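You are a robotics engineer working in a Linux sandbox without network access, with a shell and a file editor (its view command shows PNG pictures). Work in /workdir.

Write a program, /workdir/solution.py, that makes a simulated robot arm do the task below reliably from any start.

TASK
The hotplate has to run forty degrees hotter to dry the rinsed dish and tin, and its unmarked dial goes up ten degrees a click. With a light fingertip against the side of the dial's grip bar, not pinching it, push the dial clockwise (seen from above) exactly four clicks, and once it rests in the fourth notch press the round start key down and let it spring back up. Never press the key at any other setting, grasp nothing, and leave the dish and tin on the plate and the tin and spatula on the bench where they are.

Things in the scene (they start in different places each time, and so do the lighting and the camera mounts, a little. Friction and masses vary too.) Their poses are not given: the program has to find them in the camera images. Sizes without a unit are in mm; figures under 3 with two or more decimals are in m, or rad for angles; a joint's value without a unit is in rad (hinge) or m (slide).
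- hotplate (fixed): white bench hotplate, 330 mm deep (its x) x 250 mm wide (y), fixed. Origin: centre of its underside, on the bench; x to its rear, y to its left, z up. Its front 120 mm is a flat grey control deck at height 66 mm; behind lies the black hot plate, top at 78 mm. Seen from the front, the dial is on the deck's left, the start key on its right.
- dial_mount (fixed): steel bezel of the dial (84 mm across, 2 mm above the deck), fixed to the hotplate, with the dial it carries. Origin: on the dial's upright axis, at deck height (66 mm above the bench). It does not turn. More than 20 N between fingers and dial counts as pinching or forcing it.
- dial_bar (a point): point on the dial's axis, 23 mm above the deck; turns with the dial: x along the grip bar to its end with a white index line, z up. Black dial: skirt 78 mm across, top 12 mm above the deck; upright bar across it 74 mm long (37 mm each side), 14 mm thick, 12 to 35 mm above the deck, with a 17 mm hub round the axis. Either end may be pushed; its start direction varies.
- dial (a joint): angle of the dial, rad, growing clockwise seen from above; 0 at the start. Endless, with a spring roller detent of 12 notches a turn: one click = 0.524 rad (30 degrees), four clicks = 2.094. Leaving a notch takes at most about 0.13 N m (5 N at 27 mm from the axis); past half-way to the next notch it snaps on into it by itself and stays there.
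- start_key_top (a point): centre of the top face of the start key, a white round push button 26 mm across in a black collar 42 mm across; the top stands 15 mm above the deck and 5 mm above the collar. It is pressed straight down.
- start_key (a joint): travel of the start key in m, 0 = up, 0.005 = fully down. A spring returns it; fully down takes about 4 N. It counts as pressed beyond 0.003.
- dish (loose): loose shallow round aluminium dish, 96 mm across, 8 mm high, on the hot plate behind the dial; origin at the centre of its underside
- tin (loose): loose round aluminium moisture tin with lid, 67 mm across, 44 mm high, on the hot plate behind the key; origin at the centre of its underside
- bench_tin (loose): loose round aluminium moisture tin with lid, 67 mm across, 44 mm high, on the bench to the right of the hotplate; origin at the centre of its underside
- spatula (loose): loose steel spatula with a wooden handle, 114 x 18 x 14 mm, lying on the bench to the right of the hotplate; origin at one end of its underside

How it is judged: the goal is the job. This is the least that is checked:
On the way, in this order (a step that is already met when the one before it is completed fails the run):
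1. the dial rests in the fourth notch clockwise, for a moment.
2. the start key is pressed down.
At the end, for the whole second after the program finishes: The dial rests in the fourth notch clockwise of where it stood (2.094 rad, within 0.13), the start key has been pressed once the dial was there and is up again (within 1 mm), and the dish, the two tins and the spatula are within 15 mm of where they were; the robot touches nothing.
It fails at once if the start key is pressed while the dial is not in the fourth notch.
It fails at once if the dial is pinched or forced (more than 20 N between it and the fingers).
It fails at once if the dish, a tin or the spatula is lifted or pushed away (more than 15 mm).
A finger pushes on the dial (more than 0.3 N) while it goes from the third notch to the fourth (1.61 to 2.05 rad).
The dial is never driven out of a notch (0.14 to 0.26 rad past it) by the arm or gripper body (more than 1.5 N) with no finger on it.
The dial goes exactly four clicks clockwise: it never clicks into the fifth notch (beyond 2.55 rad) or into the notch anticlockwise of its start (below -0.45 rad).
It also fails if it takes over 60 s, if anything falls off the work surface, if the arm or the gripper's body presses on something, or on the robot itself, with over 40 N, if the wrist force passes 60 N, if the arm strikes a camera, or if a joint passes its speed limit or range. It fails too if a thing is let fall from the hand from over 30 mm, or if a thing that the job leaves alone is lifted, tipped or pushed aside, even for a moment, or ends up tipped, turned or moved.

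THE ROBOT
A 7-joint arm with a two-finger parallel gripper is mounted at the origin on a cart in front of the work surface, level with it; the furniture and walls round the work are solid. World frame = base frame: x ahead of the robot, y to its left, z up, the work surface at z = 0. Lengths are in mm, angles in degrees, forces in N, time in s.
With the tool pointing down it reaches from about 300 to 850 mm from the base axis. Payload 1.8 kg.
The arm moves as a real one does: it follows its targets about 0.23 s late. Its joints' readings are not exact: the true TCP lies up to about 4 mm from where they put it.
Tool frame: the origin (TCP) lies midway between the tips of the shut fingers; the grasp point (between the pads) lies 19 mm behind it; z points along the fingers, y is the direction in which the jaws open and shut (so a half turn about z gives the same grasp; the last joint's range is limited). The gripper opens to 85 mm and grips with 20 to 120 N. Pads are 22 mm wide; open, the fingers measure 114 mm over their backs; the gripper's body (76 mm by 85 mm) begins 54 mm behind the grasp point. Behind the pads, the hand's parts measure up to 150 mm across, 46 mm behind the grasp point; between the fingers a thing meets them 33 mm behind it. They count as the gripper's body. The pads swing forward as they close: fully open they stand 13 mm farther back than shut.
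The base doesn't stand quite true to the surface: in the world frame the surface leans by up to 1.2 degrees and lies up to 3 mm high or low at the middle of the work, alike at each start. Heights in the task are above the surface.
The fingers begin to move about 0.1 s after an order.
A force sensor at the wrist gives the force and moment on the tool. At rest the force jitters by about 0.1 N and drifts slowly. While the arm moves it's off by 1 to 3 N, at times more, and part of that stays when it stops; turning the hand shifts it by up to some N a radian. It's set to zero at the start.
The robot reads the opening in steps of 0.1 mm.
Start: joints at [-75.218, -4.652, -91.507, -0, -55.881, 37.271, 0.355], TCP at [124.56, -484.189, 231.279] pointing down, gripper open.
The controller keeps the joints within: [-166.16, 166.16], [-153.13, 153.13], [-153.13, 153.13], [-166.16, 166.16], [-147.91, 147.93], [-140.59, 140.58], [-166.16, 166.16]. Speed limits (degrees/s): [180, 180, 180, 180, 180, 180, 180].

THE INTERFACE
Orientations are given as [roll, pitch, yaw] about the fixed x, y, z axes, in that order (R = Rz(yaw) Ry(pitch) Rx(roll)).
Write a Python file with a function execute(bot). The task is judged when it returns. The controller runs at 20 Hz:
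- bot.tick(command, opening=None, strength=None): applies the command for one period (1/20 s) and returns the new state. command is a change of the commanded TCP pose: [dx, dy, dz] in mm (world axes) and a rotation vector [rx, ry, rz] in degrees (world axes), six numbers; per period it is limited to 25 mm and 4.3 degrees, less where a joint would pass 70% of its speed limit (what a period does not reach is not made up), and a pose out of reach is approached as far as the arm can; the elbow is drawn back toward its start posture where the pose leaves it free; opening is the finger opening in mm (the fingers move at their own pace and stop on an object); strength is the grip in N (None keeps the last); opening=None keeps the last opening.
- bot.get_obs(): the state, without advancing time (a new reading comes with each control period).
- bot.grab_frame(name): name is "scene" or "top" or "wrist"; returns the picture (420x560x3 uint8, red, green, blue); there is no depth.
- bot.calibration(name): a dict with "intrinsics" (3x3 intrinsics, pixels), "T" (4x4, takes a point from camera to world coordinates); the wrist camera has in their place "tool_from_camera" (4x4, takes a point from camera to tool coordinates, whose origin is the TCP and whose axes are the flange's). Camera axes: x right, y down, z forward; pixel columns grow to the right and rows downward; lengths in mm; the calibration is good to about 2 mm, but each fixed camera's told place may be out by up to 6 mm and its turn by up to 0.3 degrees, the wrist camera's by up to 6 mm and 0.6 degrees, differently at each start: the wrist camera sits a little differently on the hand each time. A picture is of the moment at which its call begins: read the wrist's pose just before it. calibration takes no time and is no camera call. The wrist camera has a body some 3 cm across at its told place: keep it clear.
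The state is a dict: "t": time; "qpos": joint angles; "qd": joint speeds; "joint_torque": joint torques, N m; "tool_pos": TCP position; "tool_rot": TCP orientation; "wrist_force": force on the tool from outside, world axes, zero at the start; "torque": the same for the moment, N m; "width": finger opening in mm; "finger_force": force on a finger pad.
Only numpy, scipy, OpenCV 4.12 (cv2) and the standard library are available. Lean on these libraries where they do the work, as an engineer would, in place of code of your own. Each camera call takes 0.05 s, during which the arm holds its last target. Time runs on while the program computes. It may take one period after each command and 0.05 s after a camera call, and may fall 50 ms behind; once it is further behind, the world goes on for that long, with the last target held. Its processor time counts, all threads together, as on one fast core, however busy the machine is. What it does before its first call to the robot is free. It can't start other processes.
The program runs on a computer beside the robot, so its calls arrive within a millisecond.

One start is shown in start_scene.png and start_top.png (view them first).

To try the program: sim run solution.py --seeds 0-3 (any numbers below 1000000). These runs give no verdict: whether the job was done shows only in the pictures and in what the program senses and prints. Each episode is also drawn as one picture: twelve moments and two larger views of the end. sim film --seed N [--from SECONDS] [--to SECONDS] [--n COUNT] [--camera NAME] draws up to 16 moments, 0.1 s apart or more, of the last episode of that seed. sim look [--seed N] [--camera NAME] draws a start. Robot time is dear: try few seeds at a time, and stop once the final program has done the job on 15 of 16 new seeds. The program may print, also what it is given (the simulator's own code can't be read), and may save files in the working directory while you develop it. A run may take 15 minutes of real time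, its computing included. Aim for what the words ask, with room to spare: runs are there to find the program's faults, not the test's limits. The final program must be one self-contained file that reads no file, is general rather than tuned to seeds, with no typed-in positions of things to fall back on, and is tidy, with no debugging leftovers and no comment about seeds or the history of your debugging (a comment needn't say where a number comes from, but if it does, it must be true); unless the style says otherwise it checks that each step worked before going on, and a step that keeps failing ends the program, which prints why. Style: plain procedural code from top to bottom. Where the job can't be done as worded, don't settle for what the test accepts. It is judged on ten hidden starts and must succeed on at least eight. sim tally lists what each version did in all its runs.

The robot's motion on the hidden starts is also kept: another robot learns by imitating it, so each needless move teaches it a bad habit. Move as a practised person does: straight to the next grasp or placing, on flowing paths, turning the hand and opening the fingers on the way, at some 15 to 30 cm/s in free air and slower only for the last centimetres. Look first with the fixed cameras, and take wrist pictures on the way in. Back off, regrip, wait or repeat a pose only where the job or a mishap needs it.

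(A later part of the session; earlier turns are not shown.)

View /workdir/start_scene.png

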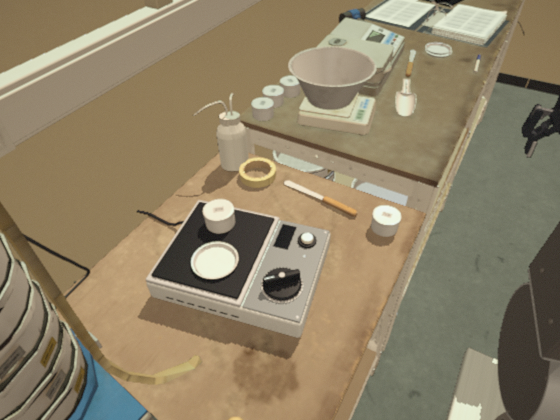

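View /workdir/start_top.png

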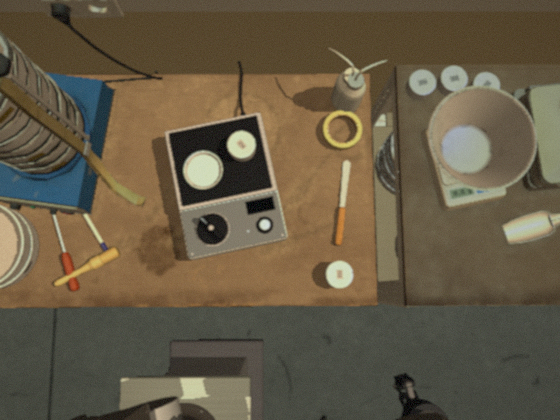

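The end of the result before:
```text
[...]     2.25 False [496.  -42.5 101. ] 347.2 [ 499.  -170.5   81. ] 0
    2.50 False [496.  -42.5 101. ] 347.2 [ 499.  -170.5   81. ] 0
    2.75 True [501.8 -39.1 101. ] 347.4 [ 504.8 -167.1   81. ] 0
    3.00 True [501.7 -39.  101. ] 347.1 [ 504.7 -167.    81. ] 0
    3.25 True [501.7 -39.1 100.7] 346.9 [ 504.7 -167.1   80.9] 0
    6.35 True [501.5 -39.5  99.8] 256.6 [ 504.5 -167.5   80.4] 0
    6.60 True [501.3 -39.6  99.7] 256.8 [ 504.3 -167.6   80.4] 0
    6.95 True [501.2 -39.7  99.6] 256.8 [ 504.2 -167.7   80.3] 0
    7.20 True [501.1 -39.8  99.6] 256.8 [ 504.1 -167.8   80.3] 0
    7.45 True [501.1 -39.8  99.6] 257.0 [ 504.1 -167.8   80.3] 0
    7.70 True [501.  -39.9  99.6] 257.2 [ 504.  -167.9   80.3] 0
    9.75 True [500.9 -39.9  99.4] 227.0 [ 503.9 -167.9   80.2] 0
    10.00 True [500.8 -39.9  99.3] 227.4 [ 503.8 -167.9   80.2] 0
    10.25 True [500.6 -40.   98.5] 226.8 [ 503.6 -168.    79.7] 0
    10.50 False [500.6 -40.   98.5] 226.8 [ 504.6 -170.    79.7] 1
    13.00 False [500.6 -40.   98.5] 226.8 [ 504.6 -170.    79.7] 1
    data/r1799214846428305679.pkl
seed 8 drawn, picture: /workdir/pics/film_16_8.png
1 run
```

```bash
cd /workdir; cat solution.py; awk 'length>105' solution.py
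```

```text
"""Push the hotplate's dial four clicks clockwise with a fingertip, then press the start key.

Lengths are in mm, angles in degrees, times in s. A pose is [x, y, z, yaw], tool pointing down.
Directions grow anticlockwise seen from above.
"""
import cv2
import numpy as np
from scipy.spatial.transform import Rotation

# The robot
START_POSE = np.array([124.56, -484.189, 231.279, -75.573])  # its target at the start
MAX_STEP, MAX_TURN = 22.0, 4.2          # per period, inside the controller's limits
PAD_HALF_WIDTH = 11.0                   # along tool x
TIP_HALF_THICKNESS = 7.0                # shut pads, along tool y
SEAM_END = np.array([9.0, 0.0, 0.0])    # visible end of the seam between the shut pads

# The hotplate; heights are above the bench
SKIRT_TOP, BAR_TOP, KEY_TOP = 78.0, 101.0, 81.0
BAR_HALF_THICKNESS = 7.0
CLICK, CLICKS = 30.0, 4
NOTCH_TOLERANCE = 7.0
KEY_TRAVEL = 5.0

# Round patterns seen from above: (outer radius, brightness) from the centre outward
DIAL_PATTERN = [(6, 0.6), (39, 0.0), (48, 1.0)]
KEY_PATTERN = [(13, 1.0), (21, 0.0), (26, 0.5)]
CAP_PATTERN = [(5.8, 1.0), (9, 0.0)]
KEY_TOP_PATTERN = [(13, 1.0), (17, 0.0)]

# The motion
CONTACT_RADIUS = 30.0   # where the fingertip meets the bar
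CONTACT_DEPTH = 11.0    # fingertip below the bar's top
CANT = 6.0              # the outer finger leads, so that it alone touches
ENTRY_GAP = 10.0        # between finger and bar on the way down
ARRIVED = 4.5           # this near the push's end, the dial is past half-way to its notch
KEY_CLEARANCE = 5.0     # the slow press starts this far above the key
PRESS_SPEED = 13.0
PRESS_FORCE = 6.5       # more than the key's spring: it has reached its stop
JAM_FORCE = 14.0        # well above the detent's load, well below forcing the dial


class Failure(Exception):
    """A step did not work, and the job cannot go on."""


def wrap(angle):
    return (angle + 180.0) % 360.0 - 180.0


def heading(angle):
    a = np.radians(angle)
    return np.stack([np.cos(a), np.sin(a), np.zeros_like(a)], axis=-1)


def ease(u, ramp=0.5):
    """Go from 0 to 1 as u does, speeding up and slowing down over a share `ramp` of the time."""
    u = min(max(u, 0.0), 1.0)
    if u > 0.5:
        return 1.0 - ease(1.0 - u, ramp)
    return (u * u / (2 * ramp) if u < ramp else u - ramp / 2) / (1 - ramp)


# ---------------------------------------------------------------- pictures

def grey(picture):
    return cv2.cvtColor(picture, cv2.COLOR_RGB2GRAY).astype(np.float32)


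def project(K, T, points):
    q = (points - T[:3, 3]) @ T[:3, :3] @ K.T
    return q[..., :2] / q[..., 2:]


def plan_view(image, K, T, low, high, z, step):
    """Resample a picture on the plane at height z: rows run along x, columns along y."""
    grid = np.array([[0, step, low[0]], [step, 0, low[1]], [0, 0, z], [0, 0, 1.0]])
    size = tuple(int(round((high[i] - low[i]) / step)) for i in (1, 0))
    return cv2.warpPerspective(image, K @ np.linalg.inv(T)[:3] @ grid, size,
                               flags=cv2.INTER_LINEAR | cv2.WARP_INVERSE_MAP,
                               borderMode=cv2.BORDER_REPLICATE)


def find_round(image, K, T, pattern, centre, reach, step):
    """Best match of a round pattern within reach of centre, at its height: (point, score)."""
    n = int(pattern[-1][0] / step)
    radius = step * np.hypot(*np.mgrid[-n:n + 1, -n:n + 1])
    template = np.select([radius <= r for r, _ in pattern], [v for _, v in pattern], pattern[-1][1])
    template = cv2.GaussianBlur(template.astype(np.float32), (0, 0), 0.8)
    low, high = centre[:2] - reach, centre[:2] + reach
    view = plan_view(image, K, T, low - n * step, high + n * step, centre[2], step)
    _, score, _, (col, row) = cv2.minMaxLoc(cv2.matchTemplate(view, template, cv2.TM_CCOEFF_NORMED))
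    return np.r_[low + step * np.array([row, col]), centre[2]], score


def find_index_line(image, K, T, cap, flank):
    """Direction of the white line that points away from the dial's cap: (angle, contrast)."""
    angles = np.arange(360.0)
    rays = cap + heading(angles)[:, None] * np.arange(18.0, 33.0)[:, None]
    across = flank * heading(angles + 90)[:, None]
    brightness = []
    for points in (rays, rays + across, rays - across):
        pixels = project(K, T, points).astype(np.float32)
        brightness.append(cv2.remap(image, pixels, None, cv2.INTER_LINEAR).mean(axis=1))
    ridge = brightness[0] - np.maximum(brightness[1], brightness[2])
    near = np.arange(-8, 9) + ridge.argmax()
    weights = np.maximum(ridge[near % 360] - ridge.max() / 2, 1e-6)
    return np.average(near, weights=weights), ridge.max()


def survey(bot):
    """Find the dial's cap, its index line and the key, roughly, with the top camera."""
    calibration = bot.calibration("top")
    K, T = calibration["intrinsics"], calibration["T"]
    within_reach = np.array([575.0, 0.0, SKIRT_TOP]), np.array([275.0, 500.0])
    for _ in range(3):
        image = grey(bot.grab_frame("top"))
        dial, dial_score = find_round(image, K, T, DIAL_PATTERN, *within_reach, 2.5)
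        key, key_score = find_round(image, K, T, KEY_PATTERN, dial, 200.0, 2.0)
        cap, _ = find_round(image, K, T, CAP_PATTERN, np.r_[dial[:2], BAR_TOP], 8.0, 1.0)
        index, contrast = find_index_line(image, K, T, cap, 5.0)
        if min(dial_score, key_score) > 0.72 and contrast > 12:
            key[2] = KEY_TOP
            return {"cap": cap, "index": index, "key": key, "key_from_cap": key - cap,
                    "cap_rays": [], "key_rays": []}
    raise Failure("the top camera does not show the dial and the key")


def mount_error(image, K, mount):
    """Shift (tool axes) that puts the wrist camera right, from where it sees the shut fingertips."""
    step, low, high = 0.25, np.array([-13.0, -38.0]), np.array([13.0, 24.0])
    side = plan_view(image, K, mount[[1, 2, 0, 3]], low, high, SEAM_END[0], step)  # tool y by z
    # The seam is a narrow dark line between two light pads; find where it stops.
    flank, length, beyond = 11, 48, 20
    seam = np.minimum(side[:-2 * flank], side[2 * flank:]) - side[flank:-flank]
    seam = cv2.blur(np.maximum(seam, 0), (1, 9))
    ending = np.r_[np.full(length, 1 / length), np.full(beyond, -0.6 / beyond)].astype(np.float32)
    _, contrast, _, (col, row) = cv2.minMaxLoc(cv2.matchTemplate(seam, ending[None], cv2.TM_CCORR))
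    if contrast < 0.3:
        return None
    seen = np.r_[SEAM_END[0], low + step * np.array([row + flank, col + length - 0.5])]
    eye = mount[:3, 3]
    return SEAM_END - (eye + (seen - eye) * (SEAM_END[2] - eye[2]) / (seen[2] - eye[2]))


def bar_top(scene):
    """The dial's axis at the bar's top. The seen and the stated height are about equally good."""
    return np.r_[scene["cap"][:2], (scene["cap"][2] + BAR_TOP) / 2]


def in_clear_view(K, T, point, radius):
    """Whether a disc lies inside the wrist picture and clear of the fingers."""
    depth = (point - T[:3, 3]) @ T[:3, 2]
    (u, v), r = project(K, T, point), radius * K[0, 0] / depth
    inside = depth > 0 and r < u < 560 - r and r < v < 345 - r
    return inside and (v + r < 275 or abs(u - 222) > 60 + r)


def triangulate(rays, height):
    """Point nearest to the rays (eye, point), drawn weakly toward the expected height."""
    weight = 0.12
    rows, values = [np.array([[0, 0, weight]])], [[weight * height]]
    for eye, point in rays:
        along = (point - eye) / np.linalg.norm(point - eye)
        rows.append(np.eye(3) - np.outer(along, along))
        values.append(rows[-1] @ eye)
    return np.linalg.lstsq(np.vstack(rows), np.concatenate(values), rcond=None)[0]


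def wrist_picture(bot):
    """Log brightness, which keeps its contrast in shadow, and the tool's pose at that moment."""
    state = bot.get_obs()
    image = np.log(grey(bot.grab_frame("wrist")) + 5)
    tool = np.eye(4)
    tool[:3, :3] = Rotation.from_euler("xyz", state["tool_rot"], degrees=True).as_matrix()
    tool[:3, 3] = state["tool_pos"]
    return image, tool


def look(bot, camera, scene):
    """Refine the scene with a wrist picture. Returns whether it showed the dial's direction."""
    image, tool = wrist_picture(bot)
    K, T = camera["K"], tool @ camera["mount"]
    dial_seen = False
    if in_clear_view(K, T, scene["cap"], 6.0):
        cap, score = find_round(image, K, T, CAP_PATTERN, scene["cap"], 20.0, 0.3)
        if score > 0.75 and in_clear_view(K, T, cap, 6.0):
            index, contrast = find_index_line(image, K, T, cap, 3.5)
            if contrast > 0.6:
                scene["cap_rays"].append((T[:3, 3], cap))
                scene["cap"] = triangulate(scene["cap_rays"], BAR_TOP)
                scene["index"] = index
                dial_seen = True
    expected = bar_top(scene) + scene["key_from_cap"]
    if scene["cap_rays"] and in_clear_view(K, T, expected, 15.0):
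        key, score = find_round(image, K, T, KEY_TOP_PATTERN, expected, 12.0, 0.5)
        if score > 0.75:
            scene["key_rays"].append((T[:3, 3], key))
    if scene["key_rays"]:
        expected[:2] = triangulate(scene["key_rays"], expected[2])[:2]
    scene["key"] = expected
    return dial_seen


def correct_mount(bot, camera):
    """Put the wrist camera's place right with one more picture of the fingertips."""
    shift = mount_error(wrist_picture(bot)[0], camera["K"], camera["told"])
    if shift is not None:
        camera["shifts"].append(shift)
        camera["mount"][:3, 3] = camera["told"][:3, 3] + np.median(camera["shifts"], axis=0)


# ---------------------------------------------------------------- motion

def now(bot):
    return bot.get_obs()["t"]


def step_to(bot, target, pose):
    """Move the arm's target (updated in place) toward pose for one period, fingers shut."""
    change = pose - target
    change /= max(1.0, np.linalg.norm(change[:3]) / MAX_STEP, abs(change[3]) / MAX_TURN)
    target += change
    return bot.tick([*change[:3], 0.0, 0.0, change[3]], opening=0.0, strength=20.0)


def shift_height(bot, target, change):
    start, t0 = target.copy(), now(bot)
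    while (t := now(bot) - t0 + 0.05) < 0.8:
        step_to(bot, target, start + [0, 0, change * ease(t / 0.5), 0])


def bar_pose(scene, end, gap):
    """Pose with the fingertip `gap` behind the bar's end that points along `end`."""
    yaw = end - 90 - CANT
    corner = (bar_top(scene) + CONTACT_RADIUS * heading(end)
              + (BAR_HALF_THICKNESS + gap) * heading(end + 90))
    tcp = corner - PAD_HALF_WIDTH * heading(yaw) - TIP_HALF_THICKNESS * heading(yaw + 90)
    return np.r_[tcp - [0, 0, CONTACT_DEPTH], yaw]


def nearest_end(index, wanted):
    """Direction of that end of the bar which points nearest to `wanted`."""
    return wanted + (index - wanted + 90) % 180 - 90


def reach_bar(bot, target, camera, scene, end):
    """Sweep in and sink behind the bar, looking on the way. Returns the end's direction."""
    hover, sink_time = 50.0, 0.85
    start, goal = target.copy(), bar_pose(scene, end, ENTRY_GAP)
    duration = max(np.linalg.norm(goal[:3] - start[:3]) / 215, abs(goal[3] - start[3]) / 58, 1.0)
    t0, sink_from, indices = now(bot), np.inf, []
    next_mount_look, next_look = 1.1, duration - 0.7
    while (t := now(bot) - t0) < sink_from + 0.8 * sink_time:
        # Pictures: first of the shut fingertips, then of the dial as it comes into view.
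        if not camera["shifts"] or (len(camera["shifts"]) < 3 and t < next_look - 0.1):
            if t >= next_mount_look and bot.get_obs()["width"] < 1:
                correct_mount(bot, camera)
                next_mount_look = t + 0.25
        elif next_look <= t < sink_from + 0.35:
            if look(bot, camera, scene):
                indices.append(scene["index"])
                end = nearest_end(scene["index"], end)
            next_look = t + 0.22
        # Go down only once two pictures agree on the bar's direction.
        if sink_from == np.inf:
            if t >= duration - 0.25 and len(indices) > 1 and abs(wrap(indices[-1] - indices[-2])) < 4:
                sink_from = t
            elif t > duration + 2:
                raise Failure("the wrist camera does not show the fingertips and the dial")
        t = now(bot) - t0 + 0.05
        goal += 0.35 * (bar_pose(scene, end, ENTRY_GAP) - goal)
        pose = start + (goal + [0, 0, hover, 0] - start) * ease(t / duration, 0.27)
        pose[2] -= hover * ease((t - sink_from) / sink_time)
        step_to(bot, target, pose)
    return end


def push_bar(bot, target, scene, end, final_end):
    """Carry the fingertip round the dial's axis, the hand turning with the bar."""
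    sweep = end - final_end
    duration = 0.5 + sweep / 60
    final = bar_pose(scene, final_end, 0.0)
    left_over = target - bar_pose(scene, end, ENTRY_GAP)
    t0, forces = now(bot), []
    while (t := now(bot) - t0 + 0.05) < duration + 0.9:
        angle = end - sweep * ease((t - 0.25) / duration, 0.5 / duration)
        pose = bar_pose(scene, angle, ENTRY_GAP * (1 - ease(t / 0.65)))
        state = step_to(bot, target, pose + left_over * np.exp(-t / 0.1))
        if t > duration + 0.2 and (final[:3] - state["tool_pos"]) @ heading(final[3]) < ARRIVED:
            return
        # The sensor's zero wanders as the hand turns, so only a quick rise means a jam.
        forces = forces[-7:] + [state["wrist_force"]]
        if np.linalg.norm(forces[-1] - forces[0]) > JAM_FORCE:
            print("The dial resists; easing off.")
            step_to(bot, target, np.r_[state["tool_pos"] - 2 * heading(target[3]), target[3]])
            return


def cross_to_key(bot, target, camera, scene, first_index):
    """Lift off the bar and return the clicks seen; if right, first go on to just above the key."""
    start, t0 = target.copy(), now(bot)
    lifted = start + np.r_[-5 * heading(start[3])[:2], CONTACT_DEPTH + 22, 0]
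    key, cross_from, next_look, clicks = scene["key"].copy(), np.inf, 0.35, None
    while (t := now(bot) - t0) < cross_from + 1.2:
        if next_look <= t < cross_from + 0.9:
            next_look = t + 0.25
            if look(bot, camera, scene) and t < cross_from + 0.4:
                turned = wrap(first_index - scene["index"] - CLICKS * CLICK) + CLICKS * CLICK
                notch = round(turned / CLICK)
                if abs(turned - notch * CLICK) < NOTCH_TOLERANCE:
                    clicks = notch
                    cross_from = min(cross_from, t)
            if clicks is None and t > 2:
                raise Failure("the dial is not seen resting in a notch")
        if clicks not in (None, CLICKS) and t > 0.6:
            break
        t = now(bot) - t0 + 0.05
        key += 0.35 * (scene["key"] - key)
        pose = start + (lifted - start) * ease(t / 0.55)
        if clicks == CLICKS:
            pose[:2] += (key[:2] - lifted[:2]) * ease((t - cross_from) / 0.95)
            pose[2] += (key[2] + KEY_CLEARANCE - lifted[2]) * ease((t - cross_from - 0.6) / 0.7)
        step_to(bot, target, pose)
    return clicks


def press_key(bot, target, scene):
    """Press down to the key's stop and let it up. Returns whether its spring and stop were felt."""
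    key = scene["key"]
    heights, forces, at_stop = [], [], False
    while not at_stop and target[2] > key[2] - KEY_TRAVEL - 12:
        state = step_to(bot, target, np.r_[key[:2], target[2] - PRESS_SPEED * 0.05, target[3]])
        heights.append(state["tool_pos"][2])
        forces.append(state["wrist_force"][2])
        load = np.array(forces) - np.median(forces[:8])
        at_stop = load[-1] > PRESS_FORCE
    step_to(bot, target, np.r_[target[:2], heights[-1], target[3]])
    shift_height(bot, target, 30.0)
    above_stop = np.array(heights) - heights[-1]
    on_spring = load[(above_stop > 1) & (above_stop < 3.5)]
    return at_stop and on_spring.size > 0 and on_spring.mean() > 0.8


# ---------------------------------------------------------------- the job

def execute(bot):
    target = START_POSE.copy()
    calibration = bot.calibration("wrist")
    told = np.array(calibration["tool_from_camera"])
    camera = {"K": np.array(calibration["intrinsics"]), "told": told, "mount": told.copy(), "shifts": []}
    try:
        scene = survey(bot)

        # Push the end that keeps the last joint nearest to the middle of its range.
        bearing = np.degrees(np.arctan2(scene["cap"][1], scene["cap"][0]))
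        end = nearest_end(scene["index"], bearing + 90 + CANT + CLICKS * CLICK / 2)
        end = reach_bar(bot, target, camera, scene, end)
        first_index, final_end = scene["index"], end - CLICKS * CLICK

        # Turn the dial; if it is then seen short of the fourth notch, push it the rest of the way.
        clicks = 0
        for attempt in range(3):
            if attempt:
                end = reach_bar(bot, target, camera, scene, final_end + (CLICKS - clicks) * CLICK)
            push_bar(bot, target, scene, end, final_end)
            clicks = cross_to_key(bot, target, camera, scene, first_index)
            if not 0 <= clicks < CLICKS:
                break
        if clicks != CLICKS:
            raise Failure(f"the dial stands at {clicks} clicks, so the key is left alone")

        # Press the key, once more if it was not felt to go down.
        if not press_key(bot, target, scene):
            look(bot, camera, scene)
            shift_height(bot, target, scene["key"][2] + KEY_CLEARANCE - target[2])
            if not press_key(bot, target, scene):
                raise Failure("the key was not felt to go down to its stop")
        print("Done: the dial is four clicks on and the start key has been pressed.")
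    except Failure as reason:
        print("Stopped:", reason)
```

```bash
cd /workdir; sim run solution.py --seeds 100-107
```

```text
seed 100: ran (11.95 s)
  peaks (forces smoothed over 0.04 s; joint_speed as a share of its limit): {'wrist_N': 13.01, 'joint_speed': 0.35}
  printed:
    Done: the dial is four clicks on and the start key has been pressed.
seed 101: ran (11.05 s)
  peaks (forces smoothed over 0.04 s; joint_speed as a share of its limit): {'wrist_N': 11.3, 'joint_speed': 0.35}
  printed:
    Done: the dial is four clicks on and the start key has been pressed.
seed 102: ran (11.35 s)
  peaks (forces smoothed over 0.04 s; joint_speed as a share of its limit): {'wrist_N': 13.5, 'joint_speed': 0.36}
  printed:
    Done: the dial is four clicks on and the start key has been pressed.
seed 103: ran (11.6 s)
  peaks (forces smoothed over 0.04 s; joint_speed as a share of its limit): {'wrist_N': 12.13, 'joint_speed': 0.35}
  printed:
    Done: the dial is four clicks on and the start key has been pressed.
seed 104: ran (11.35 s)
  peaks (forces smoothed over 0.04 s; joint_speed as a share of its limit): {'wrist_N': 11.6, 'joint_speed': 0.35}
  printed:
    Done: the dial is four clicks on and the start key has been pressed.
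seed 105: ran (11.35 s)
  peaks (forces smoothed over 0.04 s; joint_speed as a share of its limit): {'wrist_N': 12.51, 'joint_speed': 0.35}
  printed:
    Done: the dial is four clicks on and the start key has been pressed.
seed 106: ran (11.15 s)
  peaks (forces smoothed over 0.04 s; joint_speed as a share of its limit): {'wrist_N': 14.89, 'joint_speed': 0.35}
  printed:
    Done: the dial is four clicks on and the start key has been pressed.
seed 107: ran (10.85 s)
  peaks (forces smoothed over 0.04 s; joint_speed as a share of its limit): {'wrist_N': 11.85, 'joint_speed': 0.33}
  printed:
    Done: the dial is four clicks on and the start key has been pressed.
seed 100 drawn, picture: /workdir/pics/film_24_100.png
seed 101 drawn, picture: /workdir/pics/film_24_101.png
seed 102 drawn, picture: /workdir/pics/film_24_102.png
seed 103 drawn, picture: /workdir/pics/film_24_103.png
seed 104 drawn, picture: /workdir/pics/film_24_104.png
seed 105 drawn, picture: /workdir/pics/film_24_105.png
seed 106 drawn, picture: /workdir/pics/film_24_106.png
seed 107 drawn, picture: /workdir/pics/film_24_107.png
8 run
```

```bash
cd /workdir; sim run solution.py --seeds 108-115 | grep -v drawn; python3 - <<'E'
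import cv2,glob,numpy as np
for name,R in (('m.png',range(100,108)),('m2.png',range(108,116))):
    T=[]
    for s in R:
        im=cv2.imread(glob.glob(f'pics/film_*_{s}.png')[0])
        a=im[60:200,60:250]; b=im[450+60:450+200,900+60:900+250]
        T.append(np.hstack([cv2.resize(x,None,fx=2.6,fy=2.6,interpolation=cv2.INTER_CUBIC) for x in (a,b)]))
    cv2.imwrite(name,np.vstack([np.hstack(T[i:i+2]) for i in range(0,8,2)]))
E
sim tally
```

View /workdir/m.png

View /workdir/m2.png

```text
seed 108: ran (11.15 s)
  peaks (forces smoothed over 0.04 s; joint_speed as a share of its limit): {'wrist_N': 11.58, 'joint_speed': 0.32}
  printed:
    Done: the dial is four clicks on and the start key has been pressed.
seed 109: ran (11.45 s)
  peaks (forces smoothed over 0.04 s; joint_speed as a share of its limit): {'wrist_N': 13.33, 'joint_speed': 0.35}
  printed:
    Done: the dial is four clicks on and the start key has been pressed.
seed 110: ran (11.55 s)
  peaks (forces smoothed over 0.04 s; joint_speed as a share of its limit): {'wrist_N': 10.95, 'joint_speed': 0.35}
  printed:
    Done: the dial is four clicks on and the start key has been pressed.
seed 111: ran (10.65 s)
  peaks (forces smoothed over 0.04 s; joint_speed as a share of its limit): {'wrist_N': 11.98, 'joint_speed': 0.33}
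  printed:
    Done: the dial is four clicks on and the start key has been pressed.
seed 112: ran (11.25 s)
  peaks (forces smoothed over 0.04 s; joint_speed as a share of its limit): {'wrist_N': 13.4, 'joint_speed': 0.34}
  printed:
    Done: the dial is four clicks on and the start key has been pressed.
seed 113: ran (10.9 s)
  peaks (forces smoothed over 0.04 s; joint_speed as a share of its limit): {'wrist_N': 11.37, 'joint_speed': 0.35}
  printed:
    Done: the dial is four clicks on and the start key has been pressed.
seed 114: ran (11.3 s)
  peaks (forces smoothed over 0.04 s; joint_speed as a share of its limit): {'wrist_N': 10.73, 'joint_speed': 0.35}
  printed:
    Done: the dial is four clicks on and the start key has been pressed.
seed 115: ran (11.4 s)
  peaks (forces smoothed over 0.04 s; joint_speed as a share of its limit): {'wrist_N': 11.56, 'joint_speed': 0.35}
  printed:
    Done: the dial is four clicks on and the start key has been pressed.
8 run
version 1, probe.py: 4 runs, on seeds 0-3; peak wrist force 1 N, highest fall 0 mm, largest shift of a thing to be left alone 0 mm
version 2, probe.py: 3 runs, on seeds 0-2; peak wrist force 1 N, highest fall 0 mm, largest shift of a thing to be left alone 0 mm
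version 3, dev.py: 2 runs, on seeds 0-1; peak wrist force 13 N, highest fall 0 mm, largest shift of a thing to be left alone 0 mm
version 4, dev.py: 6 runs, on seeds 2-7; peak wrist force 14 N, highest fall 0 mm, largest shift of a thing to be left alone 0 mm
version 5, fault.py: 1 runs, on seeds 8; peak wrist force 13 N, highest fall 0 mm, largest shift of a thing to be left alone 0 mm
version 6, solution.py as it stands: 16 runs, on seeds 100-115; peak wrist force 15 N, highest fall 0 mm, largest shift of a thing to be left alone 0 mm
```

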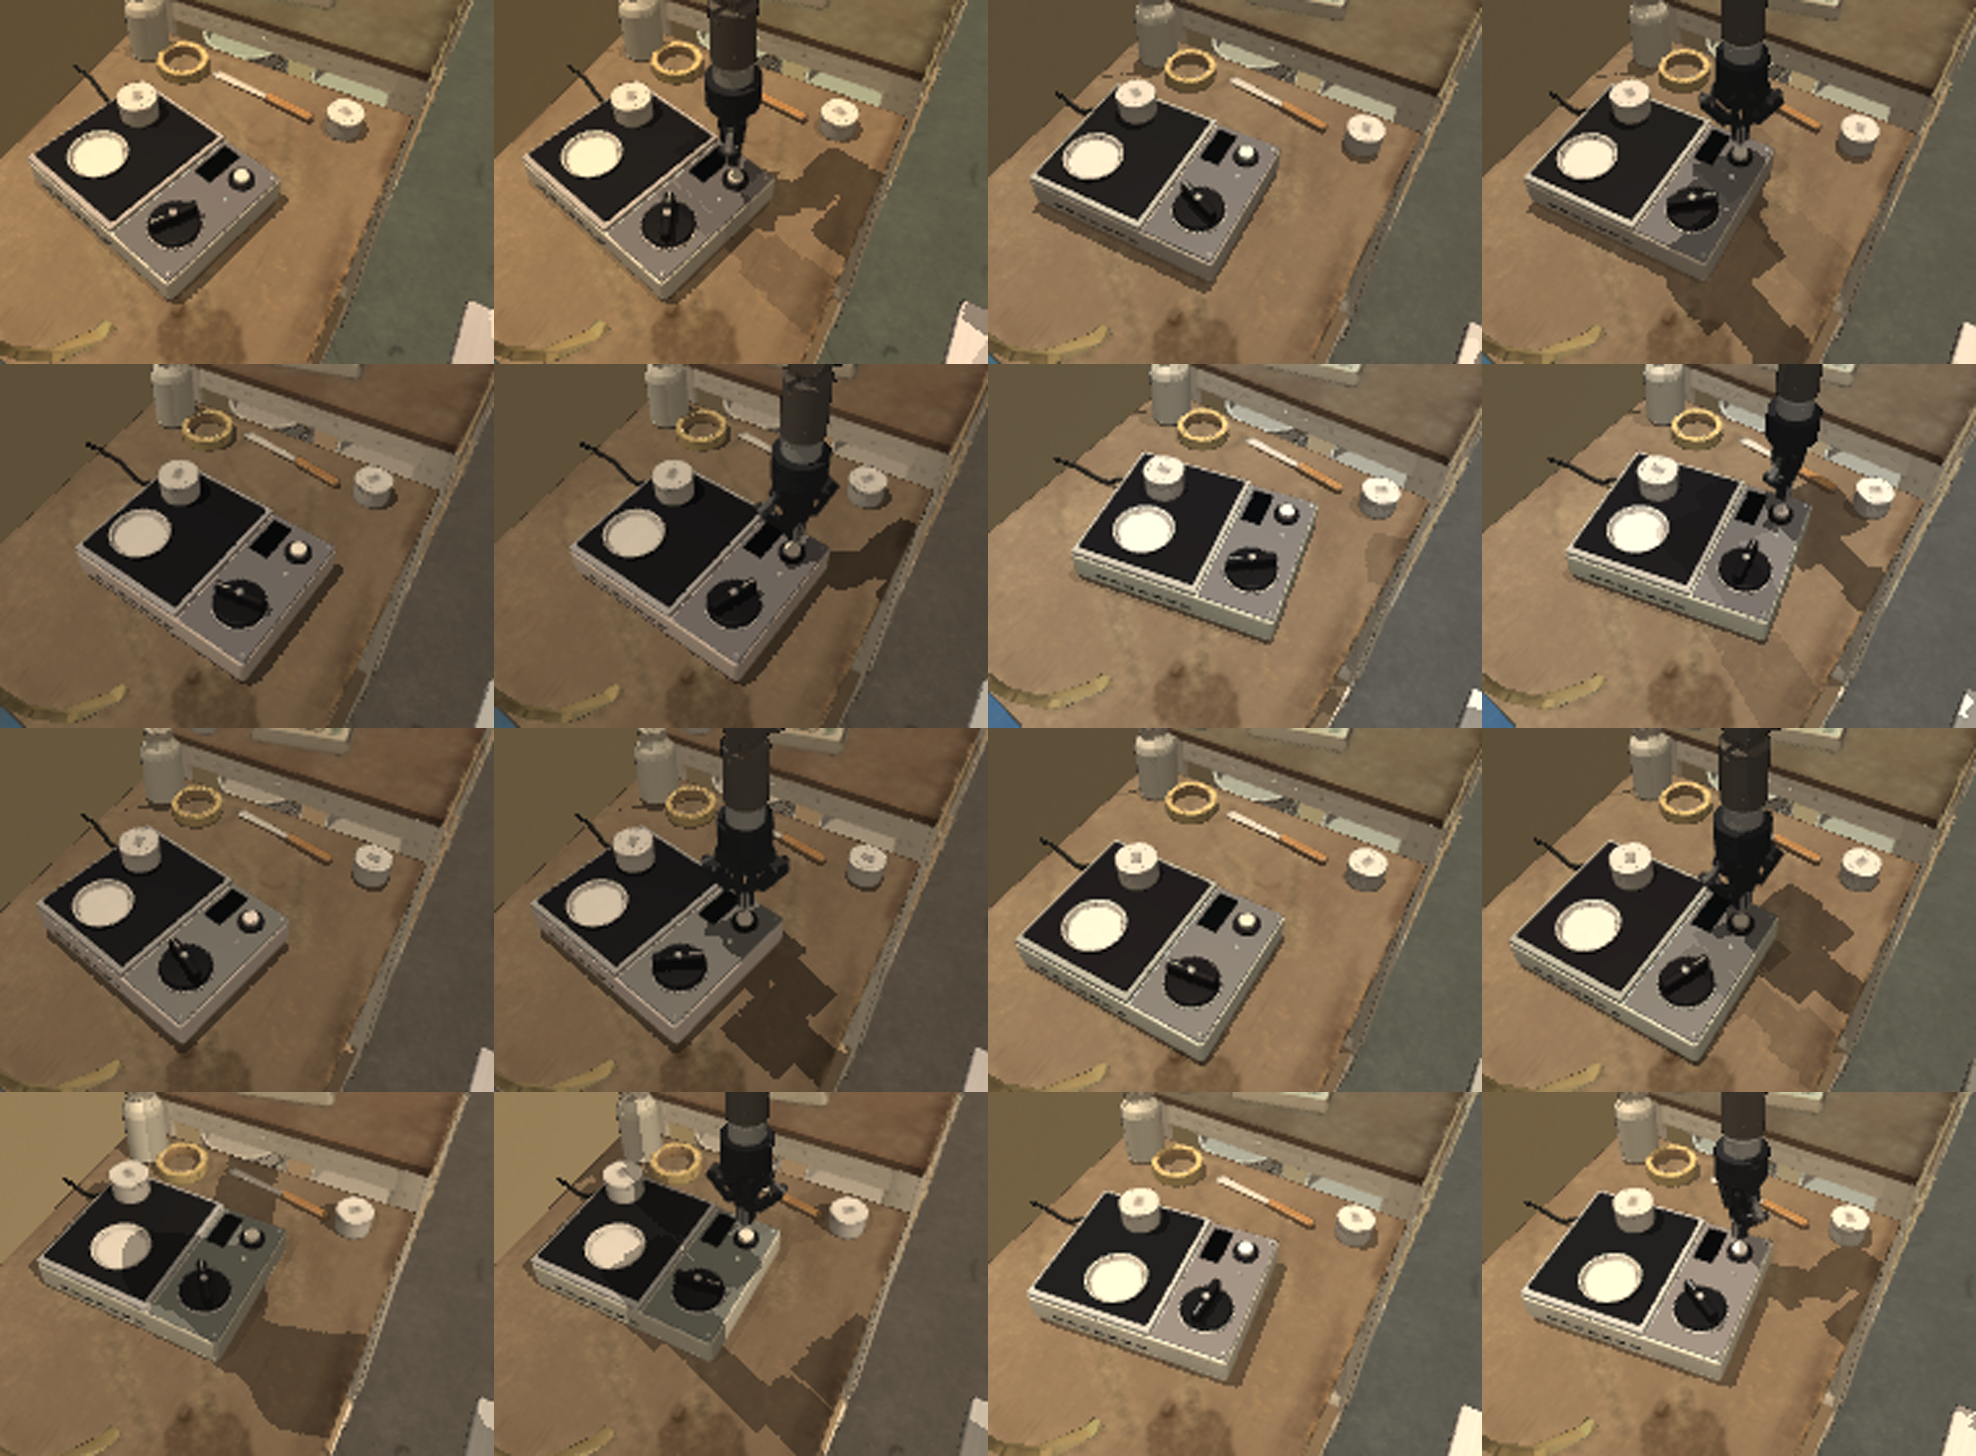

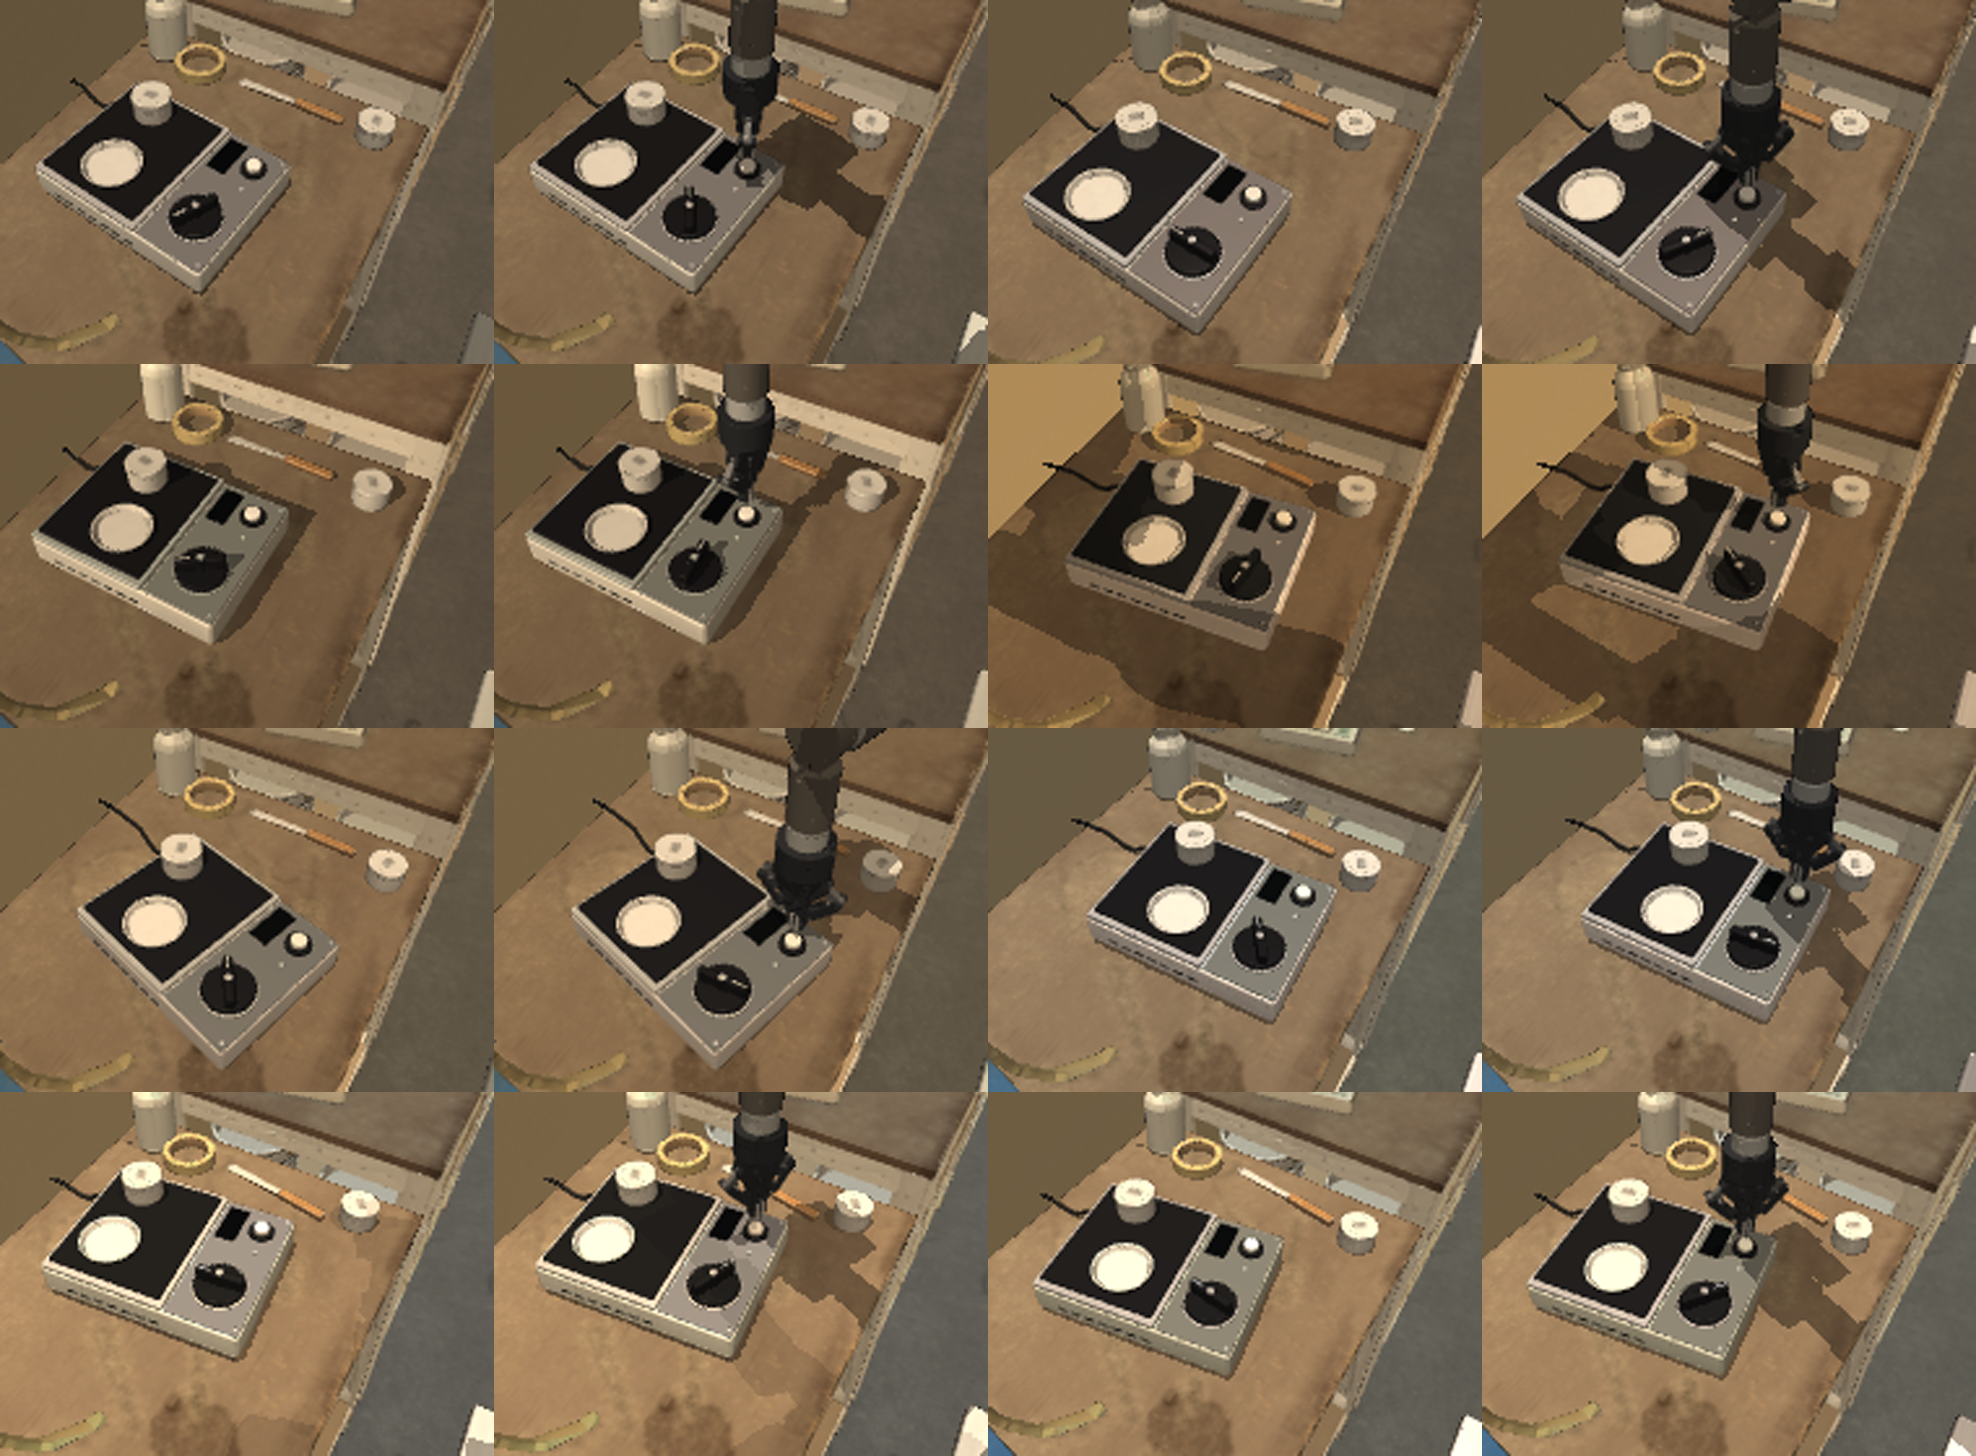

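```bash
cd /workdir; rm -rf probe.py coarse.py v.py b.py t.py an.py an2.py sm.py hooks.py dev.py fault.py m.png m2.png data old __pycache__; ls
```

```text
pics
solution.py
start_scene.png
start_top.png
```

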